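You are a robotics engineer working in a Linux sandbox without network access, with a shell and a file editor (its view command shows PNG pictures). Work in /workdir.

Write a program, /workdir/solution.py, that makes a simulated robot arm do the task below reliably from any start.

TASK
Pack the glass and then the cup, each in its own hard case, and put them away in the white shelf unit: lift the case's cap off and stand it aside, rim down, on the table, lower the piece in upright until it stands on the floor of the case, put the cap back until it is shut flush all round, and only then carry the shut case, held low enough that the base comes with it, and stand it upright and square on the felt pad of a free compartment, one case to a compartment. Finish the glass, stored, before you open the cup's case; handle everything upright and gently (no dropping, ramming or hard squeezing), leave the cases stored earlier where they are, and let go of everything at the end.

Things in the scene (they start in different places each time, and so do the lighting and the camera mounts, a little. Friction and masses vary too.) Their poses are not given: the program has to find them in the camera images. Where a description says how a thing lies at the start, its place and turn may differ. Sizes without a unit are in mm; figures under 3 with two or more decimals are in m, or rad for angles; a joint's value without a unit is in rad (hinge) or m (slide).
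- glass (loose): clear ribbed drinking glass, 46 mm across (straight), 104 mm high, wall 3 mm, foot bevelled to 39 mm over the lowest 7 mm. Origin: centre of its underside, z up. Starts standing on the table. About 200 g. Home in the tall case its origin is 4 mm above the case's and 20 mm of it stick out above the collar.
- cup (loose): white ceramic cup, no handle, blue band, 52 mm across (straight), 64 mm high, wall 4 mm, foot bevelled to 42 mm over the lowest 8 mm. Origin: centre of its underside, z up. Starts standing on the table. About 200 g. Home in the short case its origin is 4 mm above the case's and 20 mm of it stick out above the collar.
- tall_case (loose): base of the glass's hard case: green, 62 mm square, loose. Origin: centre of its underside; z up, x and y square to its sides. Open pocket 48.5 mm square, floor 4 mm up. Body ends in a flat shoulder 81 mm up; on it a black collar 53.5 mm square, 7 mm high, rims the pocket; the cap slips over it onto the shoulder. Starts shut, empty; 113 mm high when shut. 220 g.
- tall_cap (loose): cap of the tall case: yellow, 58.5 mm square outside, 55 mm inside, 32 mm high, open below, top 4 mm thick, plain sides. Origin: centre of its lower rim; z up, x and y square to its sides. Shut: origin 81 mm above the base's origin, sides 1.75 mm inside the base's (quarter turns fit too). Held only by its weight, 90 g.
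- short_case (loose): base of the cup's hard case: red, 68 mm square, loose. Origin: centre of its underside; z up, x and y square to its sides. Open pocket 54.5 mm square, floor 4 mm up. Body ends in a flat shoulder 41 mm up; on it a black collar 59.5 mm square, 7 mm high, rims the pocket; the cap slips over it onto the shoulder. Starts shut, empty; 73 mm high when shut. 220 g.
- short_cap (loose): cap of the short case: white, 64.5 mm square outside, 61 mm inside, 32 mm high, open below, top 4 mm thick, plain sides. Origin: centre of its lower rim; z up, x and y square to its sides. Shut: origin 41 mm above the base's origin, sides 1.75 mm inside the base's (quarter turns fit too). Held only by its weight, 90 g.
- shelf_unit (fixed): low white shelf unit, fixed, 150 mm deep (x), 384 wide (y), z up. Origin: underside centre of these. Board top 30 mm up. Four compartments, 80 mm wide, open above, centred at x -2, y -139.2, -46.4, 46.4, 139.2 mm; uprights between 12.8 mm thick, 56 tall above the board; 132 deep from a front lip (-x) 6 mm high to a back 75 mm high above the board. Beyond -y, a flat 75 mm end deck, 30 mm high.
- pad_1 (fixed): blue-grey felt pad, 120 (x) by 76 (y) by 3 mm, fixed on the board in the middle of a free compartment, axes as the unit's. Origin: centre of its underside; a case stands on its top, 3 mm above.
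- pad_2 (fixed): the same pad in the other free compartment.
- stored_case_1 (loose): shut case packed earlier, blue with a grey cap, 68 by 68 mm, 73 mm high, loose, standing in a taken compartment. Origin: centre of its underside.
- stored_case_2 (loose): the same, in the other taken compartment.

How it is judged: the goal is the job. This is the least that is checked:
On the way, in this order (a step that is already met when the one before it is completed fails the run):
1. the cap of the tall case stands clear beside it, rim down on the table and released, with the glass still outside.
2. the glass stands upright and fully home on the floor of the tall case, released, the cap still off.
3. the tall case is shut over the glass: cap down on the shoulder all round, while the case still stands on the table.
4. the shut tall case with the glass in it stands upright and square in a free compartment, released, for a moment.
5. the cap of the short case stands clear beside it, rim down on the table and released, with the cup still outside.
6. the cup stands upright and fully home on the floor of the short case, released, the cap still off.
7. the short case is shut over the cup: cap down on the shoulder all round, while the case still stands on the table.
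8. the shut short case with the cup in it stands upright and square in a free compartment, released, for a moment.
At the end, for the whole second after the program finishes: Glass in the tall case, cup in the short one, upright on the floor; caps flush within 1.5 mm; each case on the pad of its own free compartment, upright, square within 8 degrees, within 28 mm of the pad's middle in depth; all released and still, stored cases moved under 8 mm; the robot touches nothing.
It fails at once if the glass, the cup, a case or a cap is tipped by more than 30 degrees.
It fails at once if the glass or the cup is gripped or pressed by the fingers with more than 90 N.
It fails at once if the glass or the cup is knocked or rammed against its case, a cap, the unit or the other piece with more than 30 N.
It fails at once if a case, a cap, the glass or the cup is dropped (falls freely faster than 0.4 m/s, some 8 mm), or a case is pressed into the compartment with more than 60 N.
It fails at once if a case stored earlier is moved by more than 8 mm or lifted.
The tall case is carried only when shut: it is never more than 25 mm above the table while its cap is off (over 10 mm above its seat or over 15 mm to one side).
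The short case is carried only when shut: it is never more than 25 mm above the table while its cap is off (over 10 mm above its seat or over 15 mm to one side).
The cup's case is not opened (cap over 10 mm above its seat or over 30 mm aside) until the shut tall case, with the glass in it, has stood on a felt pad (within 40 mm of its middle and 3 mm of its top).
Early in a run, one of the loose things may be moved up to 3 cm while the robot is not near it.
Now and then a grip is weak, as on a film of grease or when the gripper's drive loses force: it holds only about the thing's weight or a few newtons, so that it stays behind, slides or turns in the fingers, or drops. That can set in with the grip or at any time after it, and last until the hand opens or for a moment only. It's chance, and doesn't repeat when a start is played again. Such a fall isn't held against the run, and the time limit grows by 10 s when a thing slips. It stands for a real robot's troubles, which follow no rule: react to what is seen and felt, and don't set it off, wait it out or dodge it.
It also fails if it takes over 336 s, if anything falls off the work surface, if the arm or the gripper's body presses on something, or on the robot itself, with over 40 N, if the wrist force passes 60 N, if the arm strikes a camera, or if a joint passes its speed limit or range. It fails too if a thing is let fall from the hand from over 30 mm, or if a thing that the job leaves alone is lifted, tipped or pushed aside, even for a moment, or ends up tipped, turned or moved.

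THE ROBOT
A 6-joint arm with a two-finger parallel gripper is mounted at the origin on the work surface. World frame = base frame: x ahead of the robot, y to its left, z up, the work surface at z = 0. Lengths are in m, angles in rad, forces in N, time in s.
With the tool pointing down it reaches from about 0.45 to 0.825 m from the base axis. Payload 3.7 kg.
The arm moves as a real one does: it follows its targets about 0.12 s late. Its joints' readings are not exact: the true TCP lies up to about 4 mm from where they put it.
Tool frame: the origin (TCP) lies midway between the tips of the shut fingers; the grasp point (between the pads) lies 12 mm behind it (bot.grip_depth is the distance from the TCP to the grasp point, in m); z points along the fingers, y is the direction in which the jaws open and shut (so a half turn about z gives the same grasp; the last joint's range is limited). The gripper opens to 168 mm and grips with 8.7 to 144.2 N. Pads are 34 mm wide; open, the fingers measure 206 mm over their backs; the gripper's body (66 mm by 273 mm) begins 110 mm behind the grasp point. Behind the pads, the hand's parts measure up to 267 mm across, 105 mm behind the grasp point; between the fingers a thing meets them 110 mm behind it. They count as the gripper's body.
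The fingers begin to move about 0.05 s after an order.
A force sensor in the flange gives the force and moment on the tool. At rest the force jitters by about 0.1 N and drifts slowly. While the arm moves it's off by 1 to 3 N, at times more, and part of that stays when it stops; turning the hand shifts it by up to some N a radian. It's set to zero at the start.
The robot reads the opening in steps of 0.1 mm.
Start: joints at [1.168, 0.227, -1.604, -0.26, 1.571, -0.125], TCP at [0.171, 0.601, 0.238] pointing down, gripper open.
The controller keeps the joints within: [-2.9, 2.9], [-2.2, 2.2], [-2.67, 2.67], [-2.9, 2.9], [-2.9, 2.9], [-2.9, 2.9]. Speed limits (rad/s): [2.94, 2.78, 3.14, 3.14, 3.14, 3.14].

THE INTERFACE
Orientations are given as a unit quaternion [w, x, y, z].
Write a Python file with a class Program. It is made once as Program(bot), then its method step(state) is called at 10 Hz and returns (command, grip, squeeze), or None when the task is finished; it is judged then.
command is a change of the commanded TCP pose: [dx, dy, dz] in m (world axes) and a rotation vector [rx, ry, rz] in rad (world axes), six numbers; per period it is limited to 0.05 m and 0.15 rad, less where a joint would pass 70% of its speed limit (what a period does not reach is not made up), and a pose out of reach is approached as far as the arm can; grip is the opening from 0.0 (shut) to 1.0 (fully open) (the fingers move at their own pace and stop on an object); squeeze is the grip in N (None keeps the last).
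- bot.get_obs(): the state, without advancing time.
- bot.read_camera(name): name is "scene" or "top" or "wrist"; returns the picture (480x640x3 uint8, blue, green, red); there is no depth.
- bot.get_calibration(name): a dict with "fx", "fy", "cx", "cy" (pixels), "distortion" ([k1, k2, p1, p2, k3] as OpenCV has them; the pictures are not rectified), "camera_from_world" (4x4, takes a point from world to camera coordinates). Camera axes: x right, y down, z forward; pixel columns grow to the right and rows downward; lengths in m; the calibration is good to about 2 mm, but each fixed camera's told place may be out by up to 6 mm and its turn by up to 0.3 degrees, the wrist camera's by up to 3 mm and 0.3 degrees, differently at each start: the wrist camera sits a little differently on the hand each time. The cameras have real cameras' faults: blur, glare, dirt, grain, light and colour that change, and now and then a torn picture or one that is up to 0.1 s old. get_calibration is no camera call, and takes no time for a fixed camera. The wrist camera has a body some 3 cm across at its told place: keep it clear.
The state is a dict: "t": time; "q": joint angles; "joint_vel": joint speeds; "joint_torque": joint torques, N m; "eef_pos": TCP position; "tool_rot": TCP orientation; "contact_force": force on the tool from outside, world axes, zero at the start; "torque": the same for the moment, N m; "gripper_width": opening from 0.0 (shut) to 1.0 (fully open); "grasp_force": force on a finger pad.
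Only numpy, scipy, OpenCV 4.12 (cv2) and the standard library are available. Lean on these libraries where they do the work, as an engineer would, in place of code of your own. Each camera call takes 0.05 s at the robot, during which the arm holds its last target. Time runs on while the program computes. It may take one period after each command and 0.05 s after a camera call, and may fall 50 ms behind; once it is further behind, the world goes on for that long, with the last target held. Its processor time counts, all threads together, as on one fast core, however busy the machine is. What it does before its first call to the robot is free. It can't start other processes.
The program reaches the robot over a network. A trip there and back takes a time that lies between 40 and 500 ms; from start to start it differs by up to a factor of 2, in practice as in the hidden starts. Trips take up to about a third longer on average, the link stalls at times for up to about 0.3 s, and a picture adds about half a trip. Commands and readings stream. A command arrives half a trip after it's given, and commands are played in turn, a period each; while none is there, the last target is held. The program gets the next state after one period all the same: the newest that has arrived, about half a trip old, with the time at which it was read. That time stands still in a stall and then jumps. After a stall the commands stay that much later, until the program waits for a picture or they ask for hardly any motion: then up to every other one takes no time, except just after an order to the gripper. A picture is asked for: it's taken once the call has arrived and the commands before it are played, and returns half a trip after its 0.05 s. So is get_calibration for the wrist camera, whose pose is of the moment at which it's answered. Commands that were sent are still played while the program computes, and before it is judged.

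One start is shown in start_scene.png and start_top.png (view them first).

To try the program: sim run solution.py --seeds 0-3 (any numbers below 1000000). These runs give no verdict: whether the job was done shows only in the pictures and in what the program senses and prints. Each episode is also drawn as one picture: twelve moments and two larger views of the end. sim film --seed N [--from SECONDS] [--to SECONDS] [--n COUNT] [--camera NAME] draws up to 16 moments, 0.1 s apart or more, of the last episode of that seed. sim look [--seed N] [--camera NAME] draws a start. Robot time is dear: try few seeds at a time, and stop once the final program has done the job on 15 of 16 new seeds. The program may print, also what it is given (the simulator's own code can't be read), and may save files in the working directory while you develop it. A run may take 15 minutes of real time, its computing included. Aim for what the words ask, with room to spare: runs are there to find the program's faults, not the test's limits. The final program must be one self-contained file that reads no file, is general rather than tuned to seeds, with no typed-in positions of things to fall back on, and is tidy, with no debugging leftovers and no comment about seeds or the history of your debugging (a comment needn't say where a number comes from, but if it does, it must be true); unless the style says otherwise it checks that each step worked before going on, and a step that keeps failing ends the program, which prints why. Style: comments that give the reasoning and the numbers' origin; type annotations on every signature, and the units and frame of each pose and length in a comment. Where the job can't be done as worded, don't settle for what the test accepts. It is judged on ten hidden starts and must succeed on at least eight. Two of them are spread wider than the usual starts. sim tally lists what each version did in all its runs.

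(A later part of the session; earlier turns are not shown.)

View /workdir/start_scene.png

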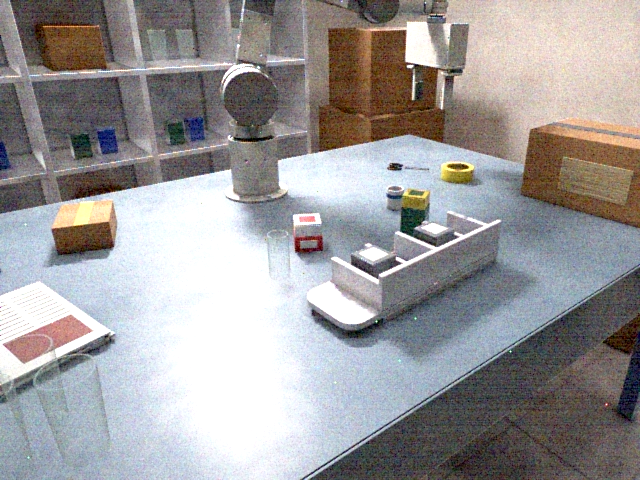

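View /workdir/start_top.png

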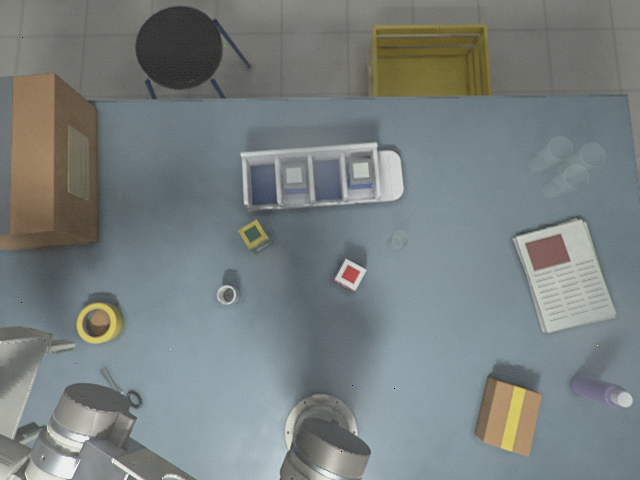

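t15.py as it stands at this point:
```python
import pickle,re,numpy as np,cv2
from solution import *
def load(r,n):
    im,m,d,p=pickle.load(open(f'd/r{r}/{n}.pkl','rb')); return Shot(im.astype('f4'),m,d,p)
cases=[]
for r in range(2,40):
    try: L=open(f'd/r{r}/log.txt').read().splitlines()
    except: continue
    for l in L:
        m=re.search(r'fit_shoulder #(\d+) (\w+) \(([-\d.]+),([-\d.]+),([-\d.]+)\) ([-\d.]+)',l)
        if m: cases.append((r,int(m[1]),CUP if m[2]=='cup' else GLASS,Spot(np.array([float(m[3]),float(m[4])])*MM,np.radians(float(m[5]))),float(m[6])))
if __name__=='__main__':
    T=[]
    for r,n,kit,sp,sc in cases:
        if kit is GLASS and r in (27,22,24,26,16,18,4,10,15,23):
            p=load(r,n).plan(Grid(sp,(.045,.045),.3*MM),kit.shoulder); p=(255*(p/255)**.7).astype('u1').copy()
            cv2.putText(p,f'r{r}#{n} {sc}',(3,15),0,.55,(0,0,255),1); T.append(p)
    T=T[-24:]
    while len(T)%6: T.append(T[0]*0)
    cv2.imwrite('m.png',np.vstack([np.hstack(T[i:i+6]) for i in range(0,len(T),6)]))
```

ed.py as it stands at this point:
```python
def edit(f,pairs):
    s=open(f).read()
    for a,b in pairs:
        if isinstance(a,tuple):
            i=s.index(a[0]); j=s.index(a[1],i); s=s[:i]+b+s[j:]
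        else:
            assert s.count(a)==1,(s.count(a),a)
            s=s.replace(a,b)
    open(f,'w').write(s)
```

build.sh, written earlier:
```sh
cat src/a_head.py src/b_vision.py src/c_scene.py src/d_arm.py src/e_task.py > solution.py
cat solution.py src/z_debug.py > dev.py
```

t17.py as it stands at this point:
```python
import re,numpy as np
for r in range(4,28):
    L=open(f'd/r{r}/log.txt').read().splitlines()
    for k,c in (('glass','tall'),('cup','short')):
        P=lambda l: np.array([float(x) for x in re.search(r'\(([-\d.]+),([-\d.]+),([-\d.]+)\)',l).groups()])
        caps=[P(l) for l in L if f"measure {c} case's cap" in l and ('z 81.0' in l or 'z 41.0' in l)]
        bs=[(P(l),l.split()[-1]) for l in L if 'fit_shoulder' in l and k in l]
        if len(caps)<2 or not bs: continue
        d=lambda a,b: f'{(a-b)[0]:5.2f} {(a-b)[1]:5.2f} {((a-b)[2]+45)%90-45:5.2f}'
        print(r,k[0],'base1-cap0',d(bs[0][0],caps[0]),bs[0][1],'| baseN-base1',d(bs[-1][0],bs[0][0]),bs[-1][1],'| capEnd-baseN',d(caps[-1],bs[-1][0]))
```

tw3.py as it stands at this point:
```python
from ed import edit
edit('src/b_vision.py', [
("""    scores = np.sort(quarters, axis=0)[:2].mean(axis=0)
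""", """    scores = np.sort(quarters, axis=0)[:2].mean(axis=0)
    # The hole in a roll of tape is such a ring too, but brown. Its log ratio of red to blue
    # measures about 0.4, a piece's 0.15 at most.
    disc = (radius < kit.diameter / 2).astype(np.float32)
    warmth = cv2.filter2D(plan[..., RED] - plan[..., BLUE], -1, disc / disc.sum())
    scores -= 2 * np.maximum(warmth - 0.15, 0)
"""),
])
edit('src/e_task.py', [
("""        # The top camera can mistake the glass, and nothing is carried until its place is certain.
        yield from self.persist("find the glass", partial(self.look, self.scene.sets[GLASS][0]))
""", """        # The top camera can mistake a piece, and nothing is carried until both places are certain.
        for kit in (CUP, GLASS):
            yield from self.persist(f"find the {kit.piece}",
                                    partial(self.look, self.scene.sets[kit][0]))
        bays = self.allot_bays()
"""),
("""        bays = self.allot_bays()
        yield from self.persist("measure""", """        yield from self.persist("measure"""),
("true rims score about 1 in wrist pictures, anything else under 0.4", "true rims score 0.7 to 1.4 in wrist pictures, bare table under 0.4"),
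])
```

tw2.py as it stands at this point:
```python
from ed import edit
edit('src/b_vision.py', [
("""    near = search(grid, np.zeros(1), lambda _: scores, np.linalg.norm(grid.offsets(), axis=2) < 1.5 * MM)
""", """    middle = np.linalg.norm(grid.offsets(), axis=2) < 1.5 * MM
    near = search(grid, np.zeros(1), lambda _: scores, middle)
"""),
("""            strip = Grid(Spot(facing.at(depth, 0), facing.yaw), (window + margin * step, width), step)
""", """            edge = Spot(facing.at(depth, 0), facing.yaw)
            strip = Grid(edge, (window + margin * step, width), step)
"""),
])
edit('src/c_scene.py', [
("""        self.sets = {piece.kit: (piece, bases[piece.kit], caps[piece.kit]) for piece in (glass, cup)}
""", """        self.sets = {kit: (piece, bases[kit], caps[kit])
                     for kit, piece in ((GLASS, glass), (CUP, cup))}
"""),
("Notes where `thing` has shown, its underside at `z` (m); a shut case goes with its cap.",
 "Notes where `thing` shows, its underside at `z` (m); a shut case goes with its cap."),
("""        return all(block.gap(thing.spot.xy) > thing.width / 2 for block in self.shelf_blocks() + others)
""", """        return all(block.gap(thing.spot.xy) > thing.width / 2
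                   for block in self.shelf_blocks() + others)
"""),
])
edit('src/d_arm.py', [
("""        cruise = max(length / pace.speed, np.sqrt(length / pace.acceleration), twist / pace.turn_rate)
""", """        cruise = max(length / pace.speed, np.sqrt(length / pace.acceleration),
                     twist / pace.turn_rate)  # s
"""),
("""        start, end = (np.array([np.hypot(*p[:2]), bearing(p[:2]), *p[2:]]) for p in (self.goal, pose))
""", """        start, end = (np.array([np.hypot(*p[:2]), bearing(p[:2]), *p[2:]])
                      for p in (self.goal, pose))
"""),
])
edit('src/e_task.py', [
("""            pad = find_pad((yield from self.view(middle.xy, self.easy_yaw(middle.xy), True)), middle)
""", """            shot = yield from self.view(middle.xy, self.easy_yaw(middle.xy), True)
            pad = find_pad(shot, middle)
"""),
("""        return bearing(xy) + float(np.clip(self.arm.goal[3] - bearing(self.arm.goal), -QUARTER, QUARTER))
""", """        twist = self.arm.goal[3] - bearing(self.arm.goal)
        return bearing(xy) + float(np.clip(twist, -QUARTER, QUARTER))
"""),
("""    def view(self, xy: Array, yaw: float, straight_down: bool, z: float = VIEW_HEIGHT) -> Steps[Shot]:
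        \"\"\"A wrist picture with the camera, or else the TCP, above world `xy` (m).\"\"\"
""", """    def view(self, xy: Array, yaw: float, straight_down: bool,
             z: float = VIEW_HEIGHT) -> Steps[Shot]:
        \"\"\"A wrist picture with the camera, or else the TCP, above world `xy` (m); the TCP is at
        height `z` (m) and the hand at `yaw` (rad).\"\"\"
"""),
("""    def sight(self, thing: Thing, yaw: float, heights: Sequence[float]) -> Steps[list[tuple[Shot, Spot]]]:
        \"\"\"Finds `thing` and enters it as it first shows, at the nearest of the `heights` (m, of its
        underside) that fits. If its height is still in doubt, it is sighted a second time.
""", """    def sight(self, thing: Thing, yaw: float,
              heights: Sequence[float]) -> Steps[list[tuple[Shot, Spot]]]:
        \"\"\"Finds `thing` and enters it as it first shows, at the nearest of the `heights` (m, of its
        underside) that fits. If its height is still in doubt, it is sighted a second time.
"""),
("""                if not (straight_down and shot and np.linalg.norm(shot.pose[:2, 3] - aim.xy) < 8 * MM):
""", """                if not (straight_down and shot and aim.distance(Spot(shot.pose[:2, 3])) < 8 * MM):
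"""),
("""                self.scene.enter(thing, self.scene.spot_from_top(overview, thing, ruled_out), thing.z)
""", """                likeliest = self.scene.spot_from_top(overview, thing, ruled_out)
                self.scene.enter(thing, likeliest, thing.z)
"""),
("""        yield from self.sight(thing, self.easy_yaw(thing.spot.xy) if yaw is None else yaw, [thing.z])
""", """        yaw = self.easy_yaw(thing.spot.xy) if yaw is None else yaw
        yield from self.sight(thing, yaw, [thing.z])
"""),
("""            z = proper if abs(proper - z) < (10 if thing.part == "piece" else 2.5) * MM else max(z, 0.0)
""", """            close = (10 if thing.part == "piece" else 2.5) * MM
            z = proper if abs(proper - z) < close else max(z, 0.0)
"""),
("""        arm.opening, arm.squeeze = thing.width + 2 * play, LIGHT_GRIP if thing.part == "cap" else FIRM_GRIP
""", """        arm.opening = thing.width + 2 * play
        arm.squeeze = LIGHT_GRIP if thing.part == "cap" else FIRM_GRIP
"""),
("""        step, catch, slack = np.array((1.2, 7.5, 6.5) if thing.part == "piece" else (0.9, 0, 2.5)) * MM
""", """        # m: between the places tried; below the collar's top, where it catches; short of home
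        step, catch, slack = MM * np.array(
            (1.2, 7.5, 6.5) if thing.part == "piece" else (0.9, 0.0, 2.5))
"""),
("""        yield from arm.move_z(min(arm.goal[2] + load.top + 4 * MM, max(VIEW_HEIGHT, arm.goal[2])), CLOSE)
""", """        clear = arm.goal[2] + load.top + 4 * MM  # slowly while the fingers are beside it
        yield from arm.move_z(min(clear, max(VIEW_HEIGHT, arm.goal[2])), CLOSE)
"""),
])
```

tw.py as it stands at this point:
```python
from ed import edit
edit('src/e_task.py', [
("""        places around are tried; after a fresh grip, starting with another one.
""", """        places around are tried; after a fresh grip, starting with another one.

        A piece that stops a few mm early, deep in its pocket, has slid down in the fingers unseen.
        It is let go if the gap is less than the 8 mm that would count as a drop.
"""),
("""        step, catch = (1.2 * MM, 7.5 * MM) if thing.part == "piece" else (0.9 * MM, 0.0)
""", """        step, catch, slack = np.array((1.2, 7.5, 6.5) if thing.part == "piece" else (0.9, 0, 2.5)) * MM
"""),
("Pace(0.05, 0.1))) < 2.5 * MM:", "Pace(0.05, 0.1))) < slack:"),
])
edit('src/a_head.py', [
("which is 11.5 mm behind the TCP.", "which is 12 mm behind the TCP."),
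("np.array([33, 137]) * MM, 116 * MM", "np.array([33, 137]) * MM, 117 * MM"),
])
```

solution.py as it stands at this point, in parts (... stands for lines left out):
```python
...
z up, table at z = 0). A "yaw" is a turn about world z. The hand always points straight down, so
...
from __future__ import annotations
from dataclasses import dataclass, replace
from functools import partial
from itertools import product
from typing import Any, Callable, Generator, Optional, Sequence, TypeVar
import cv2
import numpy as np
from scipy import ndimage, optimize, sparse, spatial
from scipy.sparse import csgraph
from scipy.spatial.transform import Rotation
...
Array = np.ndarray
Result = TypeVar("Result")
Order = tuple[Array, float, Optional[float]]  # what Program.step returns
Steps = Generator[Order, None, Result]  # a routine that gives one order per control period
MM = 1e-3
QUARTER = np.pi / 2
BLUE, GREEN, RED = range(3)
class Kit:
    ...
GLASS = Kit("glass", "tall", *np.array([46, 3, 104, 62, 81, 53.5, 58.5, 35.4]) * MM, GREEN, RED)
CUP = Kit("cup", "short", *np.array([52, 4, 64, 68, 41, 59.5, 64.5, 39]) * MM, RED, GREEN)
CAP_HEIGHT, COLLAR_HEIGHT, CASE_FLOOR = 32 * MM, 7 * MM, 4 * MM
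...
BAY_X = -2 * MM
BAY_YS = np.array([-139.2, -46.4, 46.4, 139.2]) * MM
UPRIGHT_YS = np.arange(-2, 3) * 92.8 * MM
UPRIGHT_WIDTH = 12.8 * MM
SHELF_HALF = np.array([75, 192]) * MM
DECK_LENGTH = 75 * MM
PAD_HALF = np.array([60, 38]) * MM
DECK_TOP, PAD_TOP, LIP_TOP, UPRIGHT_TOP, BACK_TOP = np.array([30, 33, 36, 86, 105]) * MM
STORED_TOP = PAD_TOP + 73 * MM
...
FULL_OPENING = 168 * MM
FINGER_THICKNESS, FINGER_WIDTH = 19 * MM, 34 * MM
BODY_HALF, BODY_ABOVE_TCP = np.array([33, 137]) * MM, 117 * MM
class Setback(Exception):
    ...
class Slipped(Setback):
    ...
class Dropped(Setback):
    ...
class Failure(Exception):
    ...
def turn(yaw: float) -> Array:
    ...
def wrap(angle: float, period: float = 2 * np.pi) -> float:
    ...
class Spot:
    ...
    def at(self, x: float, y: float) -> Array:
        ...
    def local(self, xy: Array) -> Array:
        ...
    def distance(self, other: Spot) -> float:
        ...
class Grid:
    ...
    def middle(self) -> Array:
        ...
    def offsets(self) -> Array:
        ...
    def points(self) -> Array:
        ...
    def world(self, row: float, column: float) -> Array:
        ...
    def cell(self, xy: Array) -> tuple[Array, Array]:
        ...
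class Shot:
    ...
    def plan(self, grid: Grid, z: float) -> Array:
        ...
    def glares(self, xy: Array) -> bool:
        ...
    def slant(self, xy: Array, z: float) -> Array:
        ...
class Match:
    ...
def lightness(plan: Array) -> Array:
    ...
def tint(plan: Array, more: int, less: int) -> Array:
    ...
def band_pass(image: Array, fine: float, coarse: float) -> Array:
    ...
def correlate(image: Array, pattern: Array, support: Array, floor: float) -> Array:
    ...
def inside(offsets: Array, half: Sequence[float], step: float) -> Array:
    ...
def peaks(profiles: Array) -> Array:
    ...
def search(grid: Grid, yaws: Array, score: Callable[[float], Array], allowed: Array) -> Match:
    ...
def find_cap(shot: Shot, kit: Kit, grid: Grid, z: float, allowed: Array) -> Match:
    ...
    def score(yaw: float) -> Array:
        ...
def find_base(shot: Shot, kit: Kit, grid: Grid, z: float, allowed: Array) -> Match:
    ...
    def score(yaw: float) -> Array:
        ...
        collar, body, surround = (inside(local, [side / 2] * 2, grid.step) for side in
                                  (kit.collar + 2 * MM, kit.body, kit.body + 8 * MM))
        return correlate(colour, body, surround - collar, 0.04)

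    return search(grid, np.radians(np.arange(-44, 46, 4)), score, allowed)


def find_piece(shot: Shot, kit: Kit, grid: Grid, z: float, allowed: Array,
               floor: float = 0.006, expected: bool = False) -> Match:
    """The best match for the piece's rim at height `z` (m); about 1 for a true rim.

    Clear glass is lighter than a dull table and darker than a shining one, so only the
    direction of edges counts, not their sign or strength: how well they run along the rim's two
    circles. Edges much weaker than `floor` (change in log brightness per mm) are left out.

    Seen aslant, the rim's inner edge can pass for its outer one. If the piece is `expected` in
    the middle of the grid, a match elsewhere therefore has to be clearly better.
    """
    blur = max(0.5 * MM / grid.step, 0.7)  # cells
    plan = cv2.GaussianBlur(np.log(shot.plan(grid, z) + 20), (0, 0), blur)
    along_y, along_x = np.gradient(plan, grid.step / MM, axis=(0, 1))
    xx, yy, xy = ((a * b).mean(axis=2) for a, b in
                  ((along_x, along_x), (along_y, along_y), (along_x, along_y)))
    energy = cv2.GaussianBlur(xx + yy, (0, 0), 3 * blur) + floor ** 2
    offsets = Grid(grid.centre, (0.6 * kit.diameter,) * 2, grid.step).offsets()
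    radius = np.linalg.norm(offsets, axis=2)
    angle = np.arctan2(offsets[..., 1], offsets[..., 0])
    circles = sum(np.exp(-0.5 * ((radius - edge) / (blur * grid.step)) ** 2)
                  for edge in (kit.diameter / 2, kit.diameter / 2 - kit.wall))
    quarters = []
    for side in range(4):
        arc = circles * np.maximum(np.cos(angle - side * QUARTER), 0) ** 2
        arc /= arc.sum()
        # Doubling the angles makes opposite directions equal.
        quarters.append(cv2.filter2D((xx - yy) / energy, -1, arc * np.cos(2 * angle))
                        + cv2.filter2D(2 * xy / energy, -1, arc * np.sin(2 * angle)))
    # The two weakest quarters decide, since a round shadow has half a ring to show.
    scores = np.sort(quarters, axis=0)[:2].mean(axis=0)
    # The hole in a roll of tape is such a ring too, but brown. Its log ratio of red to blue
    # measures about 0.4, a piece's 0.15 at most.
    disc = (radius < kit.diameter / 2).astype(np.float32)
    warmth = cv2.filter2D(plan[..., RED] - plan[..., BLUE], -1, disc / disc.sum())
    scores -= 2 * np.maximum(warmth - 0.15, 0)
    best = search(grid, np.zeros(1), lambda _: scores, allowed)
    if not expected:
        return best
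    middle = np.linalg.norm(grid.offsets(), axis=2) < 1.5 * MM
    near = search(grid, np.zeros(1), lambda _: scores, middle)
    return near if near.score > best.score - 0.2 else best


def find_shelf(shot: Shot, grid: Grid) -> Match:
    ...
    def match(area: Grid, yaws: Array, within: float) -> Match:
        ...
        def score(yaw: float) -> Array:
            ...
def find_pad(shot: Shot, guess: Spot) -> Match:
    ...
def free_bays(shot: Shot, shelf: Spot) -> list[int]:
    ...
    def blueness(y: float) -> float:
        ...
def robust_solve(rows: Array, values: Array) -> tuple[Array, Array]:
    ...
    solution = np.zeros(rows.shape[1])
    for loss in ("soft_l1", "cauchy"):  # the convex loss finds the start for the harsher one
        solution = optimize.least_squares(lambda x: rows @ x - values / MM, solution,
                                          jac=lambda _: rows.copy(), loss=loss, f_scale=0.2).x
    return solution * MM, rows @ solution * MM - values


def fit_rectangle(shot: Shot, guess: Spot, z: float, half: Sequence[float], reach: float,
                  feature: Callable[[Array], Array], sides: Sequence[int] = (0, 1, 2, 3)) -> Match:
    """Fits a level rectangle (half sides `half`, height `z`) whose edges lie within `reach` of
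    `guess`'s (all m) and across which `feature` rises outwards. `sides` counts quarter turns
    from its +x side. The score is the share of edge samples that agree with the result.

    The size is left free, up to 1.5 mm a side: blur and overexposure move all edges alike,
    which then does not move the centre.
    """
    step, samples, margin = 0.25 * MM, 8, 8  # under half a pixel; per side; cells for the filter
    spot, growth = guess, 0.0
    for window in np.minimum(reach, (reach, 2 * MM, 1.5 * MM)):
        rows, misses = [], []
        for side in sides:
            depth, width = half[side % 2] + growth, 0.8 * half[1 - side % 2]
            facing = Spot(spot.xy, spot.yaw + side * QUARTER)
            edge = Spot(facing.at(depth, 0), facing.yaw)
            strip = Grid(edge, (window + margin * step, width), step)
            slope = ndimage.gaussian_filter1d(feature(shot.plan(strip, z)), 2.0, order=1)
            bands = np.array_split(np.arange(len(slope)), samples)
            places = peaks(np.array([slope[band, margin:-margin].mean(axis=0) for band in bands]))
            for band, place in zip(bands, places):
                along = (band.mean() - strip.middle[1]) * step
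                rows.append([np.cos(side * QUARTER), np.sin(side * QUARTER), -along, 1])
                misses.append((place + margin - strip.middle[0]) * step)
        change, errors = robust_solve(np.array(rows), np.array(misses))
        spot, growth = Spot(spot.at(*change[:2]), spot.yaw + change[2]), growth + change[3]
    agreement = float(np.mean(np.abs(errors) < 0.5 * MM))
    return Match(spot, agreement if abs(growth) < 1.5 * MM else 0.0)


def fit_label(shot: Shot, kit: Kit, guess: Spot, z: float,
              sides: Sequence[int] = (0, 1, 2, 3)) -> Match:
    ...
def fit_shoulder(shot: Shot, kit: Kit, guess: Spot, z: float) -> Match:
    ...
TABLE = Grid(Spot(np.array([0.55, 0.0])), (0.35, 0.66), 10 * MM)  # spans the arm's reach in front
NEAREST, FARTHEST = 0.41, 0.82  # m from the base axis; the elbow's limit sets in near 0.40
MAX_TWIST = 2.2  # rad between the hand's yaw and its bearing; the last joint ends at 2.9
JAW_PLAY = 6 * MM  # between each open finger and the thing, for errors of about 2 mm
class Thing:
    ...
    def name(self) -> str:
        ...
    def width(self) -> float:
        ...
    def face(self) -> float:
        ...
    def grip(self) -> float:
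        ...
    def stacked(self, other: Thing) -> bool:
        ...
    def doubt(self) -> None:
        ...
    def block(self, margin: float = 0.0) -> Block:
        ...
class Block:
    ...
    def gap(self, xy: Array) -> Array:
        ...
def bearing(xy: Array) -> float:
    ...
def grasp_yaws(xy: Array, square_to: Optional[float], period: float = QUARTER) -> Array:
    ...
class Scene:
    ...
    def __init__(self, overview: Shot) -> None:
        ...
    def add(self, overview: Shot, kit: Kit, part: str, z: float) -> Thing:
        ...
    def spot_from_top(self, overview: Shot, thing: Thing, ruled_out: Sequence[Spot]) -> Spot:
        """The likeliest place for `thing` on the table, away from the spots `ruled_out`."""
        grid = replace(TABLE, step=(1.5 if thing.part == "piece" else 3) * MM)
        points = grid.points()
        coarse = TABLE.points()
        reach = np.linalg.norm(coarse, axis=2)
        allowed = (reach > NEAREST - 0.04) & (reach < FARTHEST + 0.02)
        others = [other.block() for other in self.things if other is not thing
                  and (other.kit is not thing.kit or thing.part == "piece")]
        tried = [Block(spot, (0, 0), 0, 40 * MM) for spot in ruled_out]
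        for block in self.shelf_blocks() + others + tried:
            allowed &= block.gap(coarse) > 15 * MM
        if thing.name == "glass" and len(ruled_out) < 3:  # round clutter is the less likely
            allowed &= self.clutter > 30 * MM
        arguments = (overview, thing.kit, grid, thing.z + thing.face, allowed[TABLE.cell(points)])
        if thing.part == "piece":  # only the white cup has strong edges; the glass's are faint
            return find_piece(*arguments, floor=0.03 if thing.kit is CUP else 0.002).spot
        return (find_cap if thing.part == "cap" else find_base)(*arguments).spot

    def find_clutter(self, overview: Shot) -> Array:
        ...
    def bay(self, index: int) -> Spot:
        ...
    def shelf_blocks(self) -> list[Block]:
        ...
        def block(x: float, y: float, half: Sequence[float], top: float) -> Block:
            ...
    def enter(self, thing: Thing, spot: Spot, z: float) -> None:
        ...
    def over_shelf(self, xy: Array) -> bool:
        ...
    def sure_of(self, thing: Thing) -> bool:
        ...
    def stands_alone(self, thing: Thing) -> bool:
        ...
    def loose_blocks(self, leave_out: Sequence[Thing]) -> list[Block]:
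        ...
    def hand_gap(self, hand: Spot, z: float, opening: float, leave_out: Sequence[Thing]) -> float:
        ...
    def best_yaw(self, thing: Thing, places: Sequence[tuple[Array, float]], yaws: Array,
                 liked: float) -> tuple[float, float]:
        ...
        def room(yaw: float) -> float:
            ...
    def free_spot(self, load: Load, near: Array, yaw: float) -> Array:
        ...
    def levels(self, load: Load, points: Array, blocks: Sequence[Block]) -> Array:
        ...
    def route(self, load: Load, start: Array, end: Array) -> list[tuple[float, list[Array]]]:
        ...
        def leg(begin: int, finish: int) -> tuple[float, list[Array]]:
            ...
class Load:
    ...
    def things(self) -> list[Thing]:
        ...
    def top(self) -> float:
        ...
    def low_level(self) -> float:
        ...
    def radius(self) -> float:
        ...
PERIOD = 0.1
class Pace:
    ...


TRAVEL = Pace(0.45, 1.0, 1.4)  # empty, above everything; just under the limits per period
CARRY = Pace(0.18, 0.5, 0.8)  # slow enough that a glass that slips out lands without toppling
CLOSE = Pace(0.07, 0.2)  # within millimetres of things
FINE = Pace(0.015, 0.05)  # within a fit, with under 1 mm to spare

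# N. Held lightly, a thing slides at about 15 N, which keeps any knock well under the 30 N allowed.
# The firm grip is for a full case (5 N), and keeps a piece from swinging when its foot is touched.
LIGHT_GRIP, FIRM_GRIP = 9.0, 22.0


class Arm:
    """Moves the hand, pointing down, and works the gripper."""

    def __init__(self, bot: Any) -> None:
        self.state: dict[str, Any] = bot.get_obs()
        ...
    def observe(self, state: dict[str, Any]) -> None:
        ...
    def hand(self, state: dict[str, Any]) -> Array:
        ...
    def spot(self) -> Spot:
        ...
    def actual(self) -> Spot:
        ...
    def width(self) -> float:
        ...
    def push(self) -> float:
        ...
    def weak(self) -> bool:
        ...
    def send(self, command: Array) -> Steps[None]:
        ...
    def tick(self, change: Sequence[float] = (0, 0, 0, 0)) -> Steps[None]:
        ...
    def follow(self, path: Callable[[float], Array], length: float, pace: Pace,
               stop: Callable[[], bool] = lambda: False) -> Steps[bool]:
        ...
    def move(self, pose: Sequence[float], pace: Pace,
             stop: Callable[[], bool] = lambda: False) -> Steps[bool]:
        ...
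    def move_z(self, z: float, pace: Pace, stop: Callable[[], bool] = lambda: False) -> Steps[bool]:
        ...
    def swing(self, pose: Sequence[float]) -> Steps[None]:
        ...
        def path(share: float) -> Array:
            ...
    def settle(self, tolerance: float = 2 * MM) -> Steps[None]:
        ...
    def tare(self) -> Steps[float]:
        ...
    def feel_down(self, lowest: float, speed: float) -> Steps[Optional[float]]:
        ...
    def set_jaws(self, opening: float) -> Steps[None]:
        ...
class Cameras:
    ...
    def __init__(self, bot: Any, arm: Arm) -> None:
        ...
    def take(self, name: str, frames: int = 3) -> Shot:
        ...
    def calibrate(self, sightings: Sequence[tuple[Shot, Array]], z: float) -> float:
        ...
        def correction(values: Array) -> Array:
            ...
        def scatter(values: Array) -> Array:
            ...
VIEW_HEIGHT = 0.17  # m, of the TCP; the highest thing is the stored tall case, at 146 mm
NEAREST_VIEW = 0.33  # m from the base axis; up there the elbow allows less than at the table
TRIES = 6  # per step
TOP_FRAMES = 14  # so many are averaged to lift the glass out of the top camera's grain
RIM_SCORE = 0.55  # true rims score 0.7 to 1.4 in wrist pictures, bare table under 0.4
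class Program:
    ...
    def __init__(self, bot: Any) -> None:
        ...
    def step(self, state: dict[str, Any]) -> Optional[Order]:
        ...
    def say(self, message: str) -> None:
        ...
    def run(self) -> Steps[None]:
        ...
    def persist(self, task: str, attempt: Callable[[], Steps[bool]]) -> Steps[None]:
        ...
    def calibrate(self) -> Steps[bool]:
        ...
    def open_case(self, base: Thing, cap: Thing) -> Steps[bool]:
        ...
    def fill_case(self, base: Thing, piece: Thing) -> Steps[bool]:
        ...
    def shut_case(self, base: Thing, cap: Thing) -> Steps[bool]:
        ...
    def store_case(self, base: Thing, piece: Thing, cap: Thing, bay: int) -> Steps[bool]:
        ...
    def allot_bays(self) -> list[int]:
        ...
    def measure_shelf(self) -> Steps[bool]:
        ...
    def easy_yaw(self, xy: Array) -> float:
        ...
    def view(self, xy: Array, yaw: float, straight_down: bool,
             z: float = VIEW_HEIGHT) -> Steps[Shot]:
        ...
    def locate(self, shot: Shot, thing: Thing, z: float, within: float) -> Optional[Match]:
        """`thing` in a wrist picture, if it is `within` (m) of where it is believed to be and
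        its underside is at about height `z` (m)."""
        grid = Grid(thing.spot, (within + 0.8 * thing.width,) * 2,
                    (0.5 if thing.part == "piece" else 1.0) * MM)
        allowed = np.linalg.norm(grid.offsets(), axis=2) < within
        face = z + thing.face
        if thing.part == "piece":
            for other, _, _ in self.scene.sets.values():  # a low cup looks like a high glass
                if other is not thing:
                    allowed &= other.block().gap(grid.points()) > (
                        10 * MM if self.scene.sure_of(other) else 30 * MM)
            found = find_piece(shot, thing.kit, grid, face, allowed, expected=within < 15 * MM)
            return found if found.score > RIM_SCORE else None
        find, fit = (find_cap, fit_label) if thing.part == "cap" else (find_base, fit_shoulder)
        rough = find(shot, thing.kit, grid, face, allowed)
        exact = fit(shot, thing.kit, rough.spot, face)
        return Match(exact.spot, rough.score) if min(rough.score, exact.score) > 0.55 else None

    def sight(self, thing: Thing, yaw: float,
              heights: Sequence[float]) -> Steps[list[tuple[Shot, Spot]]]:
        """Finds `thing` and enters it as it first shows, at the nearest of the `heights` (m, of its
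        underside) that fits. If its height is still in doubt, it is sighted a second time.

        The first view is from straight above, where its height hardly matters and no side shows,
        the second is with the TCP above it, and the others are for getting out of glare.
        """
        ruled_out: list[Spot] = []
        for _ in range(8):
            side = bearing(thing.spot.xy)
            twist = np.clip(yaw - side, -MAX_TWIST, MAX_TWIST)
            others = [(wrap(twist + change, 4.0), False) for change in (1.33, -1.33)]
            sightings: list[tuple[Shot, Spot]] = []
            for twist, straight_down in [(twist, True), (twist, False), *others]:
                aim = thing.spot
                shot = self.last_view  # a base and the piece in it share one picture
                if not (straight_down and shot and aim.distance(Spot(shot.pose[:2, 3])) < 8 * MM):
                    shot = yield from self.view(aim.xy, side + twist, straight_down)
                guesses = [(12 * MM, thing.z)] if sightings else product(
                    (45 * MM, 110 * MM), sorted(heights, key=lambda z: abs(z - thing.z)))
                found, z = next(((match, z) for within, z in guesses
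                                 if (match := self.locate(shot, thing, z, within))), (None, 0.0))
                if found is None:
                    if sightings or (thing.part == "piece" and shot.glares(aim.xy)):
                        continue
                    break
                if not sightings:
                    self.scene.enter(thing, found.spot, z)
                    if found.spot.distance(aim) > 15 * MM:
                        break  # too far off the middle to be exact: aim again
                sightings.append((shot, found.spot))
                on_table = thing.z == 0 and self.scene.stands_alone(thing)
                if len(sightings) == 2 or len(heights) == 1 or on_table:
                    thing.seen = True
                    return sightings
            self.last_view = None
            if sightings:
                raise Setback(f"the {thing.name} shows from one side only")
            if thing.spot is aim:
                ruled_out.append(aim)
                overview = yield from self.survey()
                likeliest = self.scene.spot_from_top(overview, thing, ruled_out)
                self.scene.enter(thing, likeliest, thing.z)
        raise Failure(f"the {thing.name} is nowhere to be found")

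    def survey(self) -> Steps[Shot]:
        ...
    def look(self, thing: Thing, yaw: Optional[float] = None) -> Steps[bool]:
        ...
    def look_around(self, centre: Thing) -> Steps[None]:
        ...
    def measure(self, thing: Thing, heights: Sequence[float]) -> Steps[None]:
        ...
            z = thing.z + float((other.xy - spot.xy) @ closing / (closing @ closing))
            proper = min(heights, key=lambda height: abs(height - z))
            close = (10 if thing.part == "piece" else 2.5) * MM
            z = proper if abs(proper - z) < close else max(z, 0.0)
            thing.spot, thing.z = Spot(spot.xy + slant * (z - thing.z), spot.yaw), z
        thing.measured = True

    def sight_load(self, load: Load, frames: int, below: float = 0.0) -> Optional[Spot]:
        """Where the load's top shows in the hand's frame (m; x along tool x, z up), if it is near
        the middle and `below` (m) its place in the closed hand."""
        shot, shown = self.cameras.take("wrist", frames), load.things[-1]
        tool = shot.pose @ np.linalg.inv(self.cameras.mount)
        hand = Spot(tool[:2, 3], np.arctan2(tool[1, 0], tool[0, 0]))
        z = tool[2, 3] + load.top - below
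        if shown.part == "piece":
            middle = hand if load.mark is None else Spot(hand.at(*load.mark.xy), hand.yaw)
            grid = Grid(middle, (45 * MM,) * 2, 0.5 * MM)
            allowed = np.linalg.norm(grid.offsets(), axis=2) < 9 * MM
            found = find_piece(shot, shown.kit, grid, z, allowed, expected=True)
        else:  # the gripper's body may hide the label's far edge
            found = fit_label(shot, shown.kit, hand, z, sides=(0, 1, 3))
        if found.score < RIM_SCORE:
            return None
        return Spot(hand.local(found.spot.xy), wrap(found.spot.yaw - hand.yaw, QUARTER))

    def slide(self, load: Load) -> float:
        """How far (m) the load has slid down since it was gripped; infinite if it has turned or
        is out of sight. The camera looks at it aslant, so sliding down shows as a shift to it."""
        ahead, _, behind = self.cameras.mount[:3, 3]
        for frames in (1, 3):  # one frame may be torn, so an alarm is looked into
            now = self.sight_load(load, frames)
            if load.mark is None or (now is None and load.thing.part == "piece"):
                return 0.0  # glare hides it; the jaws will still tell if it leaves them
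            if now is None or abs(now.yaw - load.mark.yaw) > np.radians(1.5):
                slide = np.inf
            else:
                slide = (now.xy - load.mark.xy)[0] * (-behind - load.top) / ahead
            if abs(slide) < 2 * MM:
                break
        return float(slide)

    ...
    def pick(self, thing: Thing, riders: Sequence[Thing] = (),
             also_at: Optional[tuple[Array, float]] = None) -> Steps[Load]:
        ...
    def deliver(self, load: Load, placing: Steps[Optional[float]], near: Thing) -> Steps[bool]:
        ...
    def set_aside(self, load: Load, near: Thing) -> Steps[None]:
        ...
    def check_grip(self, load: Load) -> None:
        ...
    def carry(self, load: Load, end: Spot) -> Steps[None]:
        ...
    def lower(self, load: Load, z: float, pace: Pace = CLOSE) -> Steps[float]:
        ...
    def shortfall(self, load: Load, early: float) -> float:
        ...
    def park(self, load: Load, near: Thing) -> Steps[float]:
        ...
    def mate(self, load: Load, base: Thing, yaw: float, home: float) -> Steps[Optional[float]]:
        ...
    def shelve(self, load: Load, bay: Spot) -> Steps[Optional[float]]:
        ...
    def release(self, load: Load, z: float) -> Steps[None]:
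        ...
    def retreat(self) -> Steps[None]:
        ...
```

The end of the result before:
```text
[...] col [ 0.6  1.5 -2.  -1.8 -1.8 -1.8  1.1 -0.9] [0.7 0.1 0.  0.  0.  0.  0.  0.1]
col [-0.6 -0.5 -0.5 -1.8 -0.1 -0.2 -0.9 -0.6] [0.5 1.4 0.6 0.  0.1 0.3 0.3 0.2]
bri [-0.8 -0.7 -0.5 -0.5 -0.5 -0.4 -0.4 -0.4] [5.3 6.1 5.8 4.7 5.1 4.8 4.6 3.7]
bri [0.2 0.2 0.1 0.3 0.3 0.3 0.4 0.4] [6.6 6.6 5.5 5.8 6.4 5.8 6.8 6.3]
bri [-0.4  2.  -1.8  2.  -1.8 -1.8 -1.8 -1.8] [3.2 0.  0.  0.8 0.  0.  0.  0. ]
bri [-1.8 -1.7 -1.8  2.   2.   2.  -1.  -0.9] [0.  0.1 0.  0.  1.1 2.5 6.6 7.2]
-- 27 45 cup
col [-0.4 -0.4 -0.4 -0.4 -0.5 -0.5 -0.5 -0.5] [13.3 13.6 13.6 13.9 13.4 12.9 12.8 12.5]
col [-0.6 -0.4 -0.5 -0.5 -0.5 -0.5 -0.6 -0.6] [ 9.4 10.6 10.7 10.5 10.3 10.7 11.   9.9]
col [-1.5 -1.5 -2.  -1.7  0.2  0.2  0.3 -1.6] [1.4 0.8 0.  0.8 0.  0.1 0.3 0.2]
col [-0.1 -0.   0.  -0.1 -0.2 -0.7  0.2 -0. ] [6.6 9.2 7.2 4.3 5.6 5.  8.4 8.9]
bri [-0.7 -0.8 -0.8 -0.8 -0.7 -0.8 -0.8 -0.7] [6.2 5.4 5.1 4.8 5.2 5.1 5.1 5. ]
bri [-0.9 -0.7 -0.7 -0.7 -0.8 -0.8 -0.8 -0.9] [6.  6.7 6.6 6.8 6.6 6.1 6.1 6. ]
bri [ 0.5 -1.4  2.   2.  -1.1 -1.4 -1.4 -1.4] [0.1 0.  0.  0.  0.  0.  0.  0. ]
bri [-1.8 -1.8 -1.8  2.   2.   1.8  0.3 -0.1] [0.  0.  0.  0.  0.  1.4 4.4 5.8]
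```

```bash
cd /workdir && cat > t20.py <<'EOF'
from t15 import *
import solution as S
def fit2(shot,guess,z,half,reach,features,prior=-0.35*MM,pw=1.0):
    step,samples,margin=.25*MM,8,8
    spot,growth=guess,prior
    for window in np.minimum(reach,(reach,2*MM,1.5*MM)):
        rows,misses,strengths=[],[],[]
        for side in range(4):
            depth,width=half[side%2]+growth,.8*half[1-side%2]
            facing=Spot(spot.xy,spot.yaw+side*QUARTER); strip=Grid(Spot(facing.at(depth,0),facing.yaw),(window+margin*step,width),step)
            plan=shot.plan(strip,z)
            for f in features:
                slope=ndimage.gaussian_filter1d(f(plan),2.0,order=1)
                bands=np.array_split(np.arange(len(slope)),samples)
                P=np.array([slope[b,margin:-margin].mean(0) for b in bands])
                for b,place,st in zip(bands,peaks(P),P.max(1)):
                    rows.append([np.cos(side*QUARTER),np.sin(side*QUARTER),-(b.mean()-strip.middle[1])*step,1]); misses.append((place+margin-strip.middle[0])*step); strengths.append(st)
        st=np.array(strengths).reshape(4,len(features),samples); ok=(st>0.3*np.quantile(st,.8,axis=(0,2),keepdims=True)).ravel()
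        R=np.vstack([np.array(rows)[ok]]+[[0,0,0,1]]*int(pw)); M=np.append(np.array(misses)[ok],[prior-growth]*int(pw))
        change,err=robust_solve(R,M)
        spot,growth=Spot(spot.at(*change[:2]),spot.yaw+change[2]),growth+change[3]
    good=np.zeros(len(ok),bool); good[ok]=np.abs(err[:ok.sum()])<.5*MM
    g=good.reshape(4,-1).mean(1)
    return spot,growth,good.sum()/ok.sum(),min(max(g[0],g[2]),max(g[1],g[3]))
P=lambda l: np.array([float(x) for x in re.search(r'\(([-\d.]+),([-\d.]+),([-\d.]+)\)',l).groups()])
import sys
res={}
for r in [x for x in range(4,28) if x not in (10,12,13)]:
    L=open(f'd/r{r}/log.txt').read().splitlines()
    for kit in (GLASS,CUP):
        cs=[c for c in cases if c[0]==r and c[2] is kit]
        caps=[P(l) for l in L if f"measure {kit.case} case's cap" in l and ('z 81.0' in l or 'z 41.0' in l)]
        if len(cs)<2 or not caps: continue
        col=lambda p:p[...,BLUE]-p[...,kit.colour]; bri=lambda p:p[...,kit.dark]
        for crush in (0,18):
          for c in (cs[0],cs[-1]):
            s=load(r,c[1]); s=replace(s,image=np.maximum(s.image-crush,0))
            g=Grid(Spot(caps[0][:2]*MM+[.003,.002],np.radians(caps[0][2]+3)),(.06,.06),MM)
            rough=find_base(s,kit,g,kit.shoulder,np.linalg.norm(g.offsets(),axis=2)<.012)
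            o=fit_shoulder(s,kit,rough.spot,kit.shoulder)
            out={'old':(o.spot,0,o.score,rough.score)}
            h=[kit.body/2]*2
            out['bri']=fit2(s,rough.spot,kit.shoulder,h,3*MM,[bri],pw=3)
            out['col']=fit2(s,rough.spot,kit.shoulder,h,3*MM,[col],pw=3)
            out['both']=fit2(s,rough.spot,kit.shoulder,h,3*MM,[bri,col],pw=4)
            for k,v in out.items(): res.setdefault((k,kit.piece,crush),[]).append([r,*(v[0].xy/MM-caps[0][:2]),(np.degrees(v[0].yaw)-caps[0][2]+45)%90-45,v[1]/MM,v[2],v[3]])
pickle.dump(res,open('res.pkl','wb'))
np.set_printoptions(precision=2,suppress=True,linewidth=200)
for k in sorted(res,key=lambda k:(k[1],k[2],k[0])):
    a=np.array(res[k]); f=a[::2]; d=(a[1::2]-a[::2])[:,1:3]; cr=(a-np.array(res[(k[0],k[1],0)]))[:,1:3]
    print(k,'mean',f[:,1:4].mean(0),'sd',f[:,1:4].std(0),'rep rms %.2f max %.2f'%(np.sqrt((d**2).sum(1).mean()),np.linalg.norm(d,axis=1).max()),'crush max %.2f'%np.linalg.norm(cr,axis=1).max(),'growth %.2f %.2f'%(a[:,4].mean(),a[:,4].std()),'min scores',a[:,5:].min(0))
EOF
python3 t20.py
```

```text
('both', 'cup', 0) mean [-0.4   0.22  0.04] sd [0.41 0.4  0.11] rep rms 0.21 max 0.43 crush max 0.00 growth -0.31 0.08 min scores [0.73 0.5 ]
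('bri', 'cup', 0) mean [-0.24  0.47  0.01] sd [0.66 1.39 0.14] rep rms 1.10 max 3.66 crush max 0.00 growth -0.39 0.19 min scores [0.75 0.25]
('col', 'cup', 0) mean [-0.38  0.23  0.04] sd [0.4  0.4  0.11] rep rms 0.30 max 0.81 crush max 0.00 growth -0.29 0.14 min scores [0.7 1. ]
('old', 'cup', 0) mean [-0.38  0.23  0.01] sd [0.42 0.39 0.1 ] rep rms 0.35 max 1.03 crush max 0.00 growth 0.00 0.00 min scores [0.81 0.75]
('both', 'cup', 18) mean [-0.44  0.29  0.03] sd [0.45 0.59 0.13] rep rms 0.38 max 0.92 crush max 1.46 growth -0.38 0.24 min scores [0.67 0.5 ]
('bri', 'cup', 18) mean [-0.05  0.3   0.15] sd [0.83 1.24 0.53] rep rms 0.98 max 2.55 crush max 2.62 growth -0.11 0.68 min scores [0.43 0.12]
('col', 'cup', 18) mean [-0.43  0.24  0.03] sd [0.45 0.6  0.13] rep rms 0.41 max 1.18 crush max 1.35 growth -0.40 0.28 min scores [0.75 0.88]
('old', 'cup', 18) mean [-0.41  0.25  0.02] sd [0.6  0.67 0.12] rep rms 0.65 max 2.28 crush max 2.00 growth 0.00 0.00 min scores [0.59 0.69]
('both', 'glass', 0) mean [-0.44  0.32  0.01] sd [0.24 0.36 0.12] rep rms 0.38 max 1.12 crush max 0.00 growth -0.40 0.16 min scores [0.71 0.5 ]
('bri', 'glass', 0) mean [-0.33  0.23  0.04] sd [0.41 0.35 0.12] rep rms 0.56 max 2.29 crush max 0.00 growth -0.43 0.24 min scores [0.79 0.62]
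('col', 'glass', 0) mean [-0.58  0.53  0.02] sd [0.28 0.42 0.18] rep rms 0.41 max 1.31 crush max 0.00 growth -0.51 0.27 min scores [0.76 0.62]
('old', 'glass', 0) mean [-0.6   0.45  0.01] sd [0.31 0.43 0.17] rep rms 0.38 max 1.24 crush max 0.00 growth 0.00 0.00 min scores [0.56 0.57]
('both', 'glass', 18) mean [-0.4   0.35  0.03] sd [0.3  0.39 0.13] rep rms 0.61 max 2.53 crush max 1.32 growth -0.32 0.12 min scores [0.54 0.44]
('bri', 'glass', 18) mean [-0.04  0.17 -0.  ] sd [0.72 0.65 0.18] rep rms 0.34 max 0.99 crush max 2.49 growth -0.33 0.08 min scores [0.67 0.25]
('col', 'glass', 18) mean [-0.61  0.33  0.13] sd [0.49 0.59 0.14] rep rms 0.77 max 2.41 crush max 1.78 growth -0.42 0.28 min scores [0.68 0.62]
('old', 'glass', 18) mean [-0.25  0.11  0.02] sd [1.04 1.08 0.33] rep rms 1.31 max 3.53 crush max 4.80 growth 0.00 0.00 min scores [0.   0.49]
```

```bash
cd /workdir && cat > tw4.py <<'EOF'
from ed import edit
s=open('src/b_vision.py').read()
i=s.index('def fit_rectangle')
s=s[:i]+'''def fit_square(shot: Shot, guess: Spot, z: float, side: float, reach: float,
               features: Callable[[Array], list[Array]], sides: Sequence[int] = (0, 1, 2, 3),
               usual_growth: Optional[float] = None) -> Match:
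    """Fits a level square (`side`, at height `z`) whose edges lie within `reach` of `guess`'s (all
    m) and across which the `features` of a plan view rise outwards. `sides` counts quarter turns
    from its +x side. The score is the share of edge samples that agree with the result.

    The size is left free, up to 1.5 mm a side: blur and overexposure move all edges alike,
    which then does not move the centre. Where whole edges can be lost in shadow, `usual_growth`
    (m a side) is given: faint samples are then left out, and the size is drawn to the usual one.
    """
    step, samples, margin = 0.25 * MM, 8, 8  # under half a pixel; per side; cells for the filter
    spot, growth = guess, usual_growth or 0.0
    for window in np.minimum(reach, (reach, 2 * MM, 1.5 * MM)):
        rows, misses, strengths = [], [], []
        for angle in QUARTER * np.array(sides):
            edge = Spot(Spot(spot.xy, spot.yaw + angle).at(side / 2 + growth, 0), spot.yaw + angle)
            strip = Grid(edge, (window + margin * step, 0.4 * side), step)
            slopes = ndimage.gaussian_filter1d(features(shot.plan(strip, z)), 2.0, order=1)
            for band in np.array_split(np.arange(slopes.shape[1]), samples):
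                profiles = slopes[:, band, margin:-margin].mean(axis=1)  # one for each feature
                along = (band.mean() - strip.middle[1]) * step
                rows += [[np.cos(angle), np.sin(angle), -along, 1]] * len(profiles)
                misses.extend((peaks(profiles) + margin - strip.middle[0]) * step)
                strengths.append(profiles.max(axis=1))
        rows, misses = np.array(rows), np.array(misses)
        if usual_growth is not None:  # the usual size counts as much as four samples
            clear = (strengths > 0.3 * np.quantile(strengths, 0.8, axis=0)).ravel()
            rows = np.vstack([rows[clear], [[0, 0, 0, 1]] * 4])
            misses = np.append(misses[clear], [usual_growth - growth] * 4)
        change, errors = robust_solve(rows, misses)
        spot, growth = Spot(spot.at(*change[:2]), spot.yaw + change[2]), growth + change[3]
    agreement = float(np.mean(np.abs(errors) < 0.5 * MM))
    return Match(spot, agreement if abs(growth) < 1.5 * MM else 0.0)


def fit_label(shot: Shot, kit: Kit, guess: Spot, z: float,
              sides: Sequence[int] = (0, 1, 2, 3)) -> Match:
    """Fits the label on a cap whose top is at height `z` (m)."""
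    return fit_square(shot, guess, z, kit.label, 6 * MM, lambda plan: [plan[..., kit.dark]], sides)


def fit_shoulder(shot: Shot, kit: Kit, guess: Spot, z: float) -> Match:
    """Fits an open base's outline, seen from straight above; its shoulder is at `z` (m).

    The shaded edges have no colour to speak of, and the lit ones can be as bright as the table,
    so both colour and brightness are used. Being rounded, the edges measure 0.35 mm too far in.
    """
    return fit_square(shot, guess, z, kit.body, 3 * MM,
                      lambda plan: [plan[..., BLUE] - plan[..., kit.colour], plan[..., kit.dark]],
                      usual_growth=-0.35 * MM)

'''
open('src/b_vision.py','w').write(s)
edit('src/d_arm.py', [
("""# N. Held lightly, a thing slides at about 15 N, which keeps any knock well under the 30 N allowed.
# The firm grip is for a full case (5 N), and keeps a piece from swinging when its foot is touched.
LIGHT_GRIP, FIRM_GRIP = 9.0, 22.0
""", """# N. A thing slides at about 1.7 times the grip, so the light one keeps any knock under the 30 N
# allowed. The firm one is for a full case (5 N), and keeps a piece from swinging when it is touched.
LIGHT_GRIP, FIRM_GRIP = 12.0, 22.0
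""".replace("when it is touched","at a touch")),
])
edit('src/e_task.py', [
("""        return Match(exact.spot, rough.score) if min(rough.score, exact.score) > 0.55 else None
""", """        # A base can lose two of its four sides in its own shadow, and then scores only about 0.5.
        enough = 0.55 if thing.part == "cap" else 0.35
        return Match(exact.spot, rough.score) if rough.score > enough and exact.score > 0.5 else None
""".replace("""        return Match(exact.spot, rough.score) if rough.score > enough and exact.score > 0.5 else None
""","""        return exact if rough.score > enough and exact.score > enough + 0.1 * (thing.part == "base") else None
""").replace("""        enough = 0.55 if thing.part == "cap" else 0.35
        return exact if rough.score > enough and exact.score > enough + 0.1 * (thing.part == "base") else None
""","""        enough = 0.55 if thing.part == "cap" else 0.4
        return exact if min(rough.score, exact.score) > enough else None
""")),
("""                ruled_out.append(aim)
                overview""", """                if self.overview is not None:  # or that picture would lead here again
                    ruled_out.append(aim)
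                overview"""),
])
EOF
python3 tw4.py && sh build.sh && awk 'length>100' solution.py; cat > t21.py <<'EOF'
from t15 import *
import prev as O
np.set_printoptions(precision=2,suppress=True,linewidth=200)
rng=np.random.default_rng(0)
def crush(s,c): return replace(s,image=np.maximum(s.image-c,0))
rec={}
pat=r'(\w+) #(\d+) (\w*) \(([-\d.]+),([-\d.]+),([-\d.]+)\) ([-\d.]+)'
for r in [x for x in range(4,28) if x not in (12,13,14)]:
    L=open(f'd/r{r}/log.txt').read().splitlines()
    for i,l in enumerate(L):
        m=re.search(pat,l)
        if not m or m[2]=='1': continue
        inhand=i+1<len(L) and 'sight_load' in L[i+1]
        sp=Spot(np.array([float(m[4]),float(m[5])])*MM,np.radians(float(m[6]))); kit=CUP if m[3]=='cup' else GLASS
        if inhand or m[1] not in('find_pad','fit_shoulder','find_piece','fit_label'): continue
        s=load(r,m[2]); add=lambda k,v: rec.setdefault(k,[]).append((round(v,2),r,int(m[2])))
        if m[1]=='find_pad':
            for c in (0,18): add(('pad',c),find_pad(crush(s,c),sp).score)
        if m[1]=='fit_shoulder':
            g=Grid(Spot(sp.xy+[.003,.002],sp.yaw+.05),(.09,.09),MM)
            for c in (0,18):
                ro=find_base(crush(s,c),kit,g,kit.shoulder,np.linalg.norm(g.offsets(),axis=2)<.045); ex=fit_shoulder(crush(s,c),kit,ro.spot,kit.shoulder)
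                add(('base rough',c),ro.score); add(('base exact',c),ex.score); add(('base -shift',c),-ex.spot.distance(sp)/MM)
        if m[1]=='find_piece' and float(m[7])>.6 and r>=15:
            g=Grid(sp,(.05,.05),.5*MM)
            for c in (0,18): add((kit.piece,c),max(find_piece(crush(s,c),kit,g,kit.height+z,np.linalg.norm(g.offsets(),axis=2)<.005).score for z in (0,.004)))
        if m[1]=='fit_label' and r>=22 and rng.random()<.3:
            z=max((CAP_HEIGHT+h for h in (0,kit.shoulder,kit.shoulder+PAD_TOP)),key=lambda z:(lambda f:f.score-f.spot.distance(sp)/MM*.1)(O.fit_label(s,kit,sp,z)))
            a,b=fit_label(s,kit,sp,z),O.fit_label(s,kit,sp,z); add(('label -diff',0),-a.spot.distance(b.spot)/MM-abs(a.score-b.score))
        if (m[1]=='find_pad' or (m[1]=='find_piece' and 'shoulder' not in L[i-1] and 'find_piece' not in L[i-1]) or (m[1]=='fit_label' and i+1<len(L) and 'z 0.0' in L[i+1])) and r>=15:
            g=Grid(sp,(.09,.09),MM)
            for k in (GLASS,CUP):
                ro=find_base(s,k,g,k.shoulder,np.linalg.norm(g.offsets(),axis=2)<.045); ex=fit_shoulder(s,k,ro.spot,k.shoulder)
                add(('-false base',m[1]),-min(ro.score,ex.score))
for k,v in rec.items(): print(k,len(v),sorted(v)[:5])
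EOF
python3 t21.py | sed 's/np.float64//g'
```

```text
('base rough', 0) 87 [(0.57, 27, 19), (0.57, 27, 27), (0.58, 23, 18), (0.6, 23, 26), (0.65, 5, 25)]
('base exact', 0) 87 [(0.73, 25, 17), (0.75, 11, 58), (0.76, 17, 26), (0.77, 4, 26), (0.78, 16, 27)]
('base -shift', 0) 87 [(-1.26, 27, 58), (-1.15, 4, 26), (-1.14, 8, 26), (-1.03, 4, 18), (-0.98, 8, 18)]
('base rough', 18) 87 [(0.48, 27, 19), (0.49, 27, 27), (0.54, 23, 18), (0.55, 23, 26), (0.57, 11, 17)]
('base exact', 18) 87 [(0.59, 23, 18), (0.62, 8, 45), (0.64, 4, 45), (0.69, 15, 24), (0.73, 11, 25)]
('base -shift', 18) 87 [(-1.45, 8, 52), (-1.4, 4, 45), (-1.4, 4, 63), (-1.37, 8, 45), (-1.24, 11, 58)]
('pad', 0) 34 [(0.68, 11, 9), (0.69, 10, 9), (0.69, 10, 10), (0.69, 11, 10), (0.69, 27, 9)]
('pad', 18) 34 [(0.6, 11, 10), (0.61, 10, 9), (0.61, 11, 9), (0.63, 10, 10), (0.64, 27, 9)]
('-false base', 'find_pad') 52 [(-0.36, 20, 10), (-0.35, 18, 9), (-0.35, 20, 10), (-0.35, 23, 9), (-0.33, 22, 9)]
('glass', 0) 56 [(0.91, 24, 11), (0.92, 19, 11), (0.92, 22, 20), (0.95, 18, 11), (0.95, 20, 25)]
('glass', 18) 56 [(0.9, 22, 20), (0.91, 19, 11), (0.91, 24, 11), (0.95, 16, 22), (0.95, 18, 11)]
('-false base', 'find_piece') 152 [(-0.93, 18, 52), (-0.92, 20, 50), (-0.91, 19, 68), (-0.91, 25, 52), (-0.89, 26, 50)]
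('-false base', 'fit_label') 54 [(-0.58, 22, 43), (-0.57, 15, 51), (-0.56, 20, 18), (-0.56, 22, 19), (-0.56, 27, 46)]
('cup', 0) 59 [(0.84, 15, 52), (0.85, 15, 49), (0.86, 21, 19), (0.88, 21, 20), (0.93, 18, 39)]
('cup', 18) 59 [(0.86, 15, 52), (0.87, 15, 49), (0.87, 21, 19), (0.87, 21, 20), (0.94, 18, 39)]
('label -diff', 0) 37 [(-0.0, 22, 3), (-0.0, 22, 4), (-0.0, 22, 5), (-0.0, 22, 30), (-0.0, 22, 35)]
```

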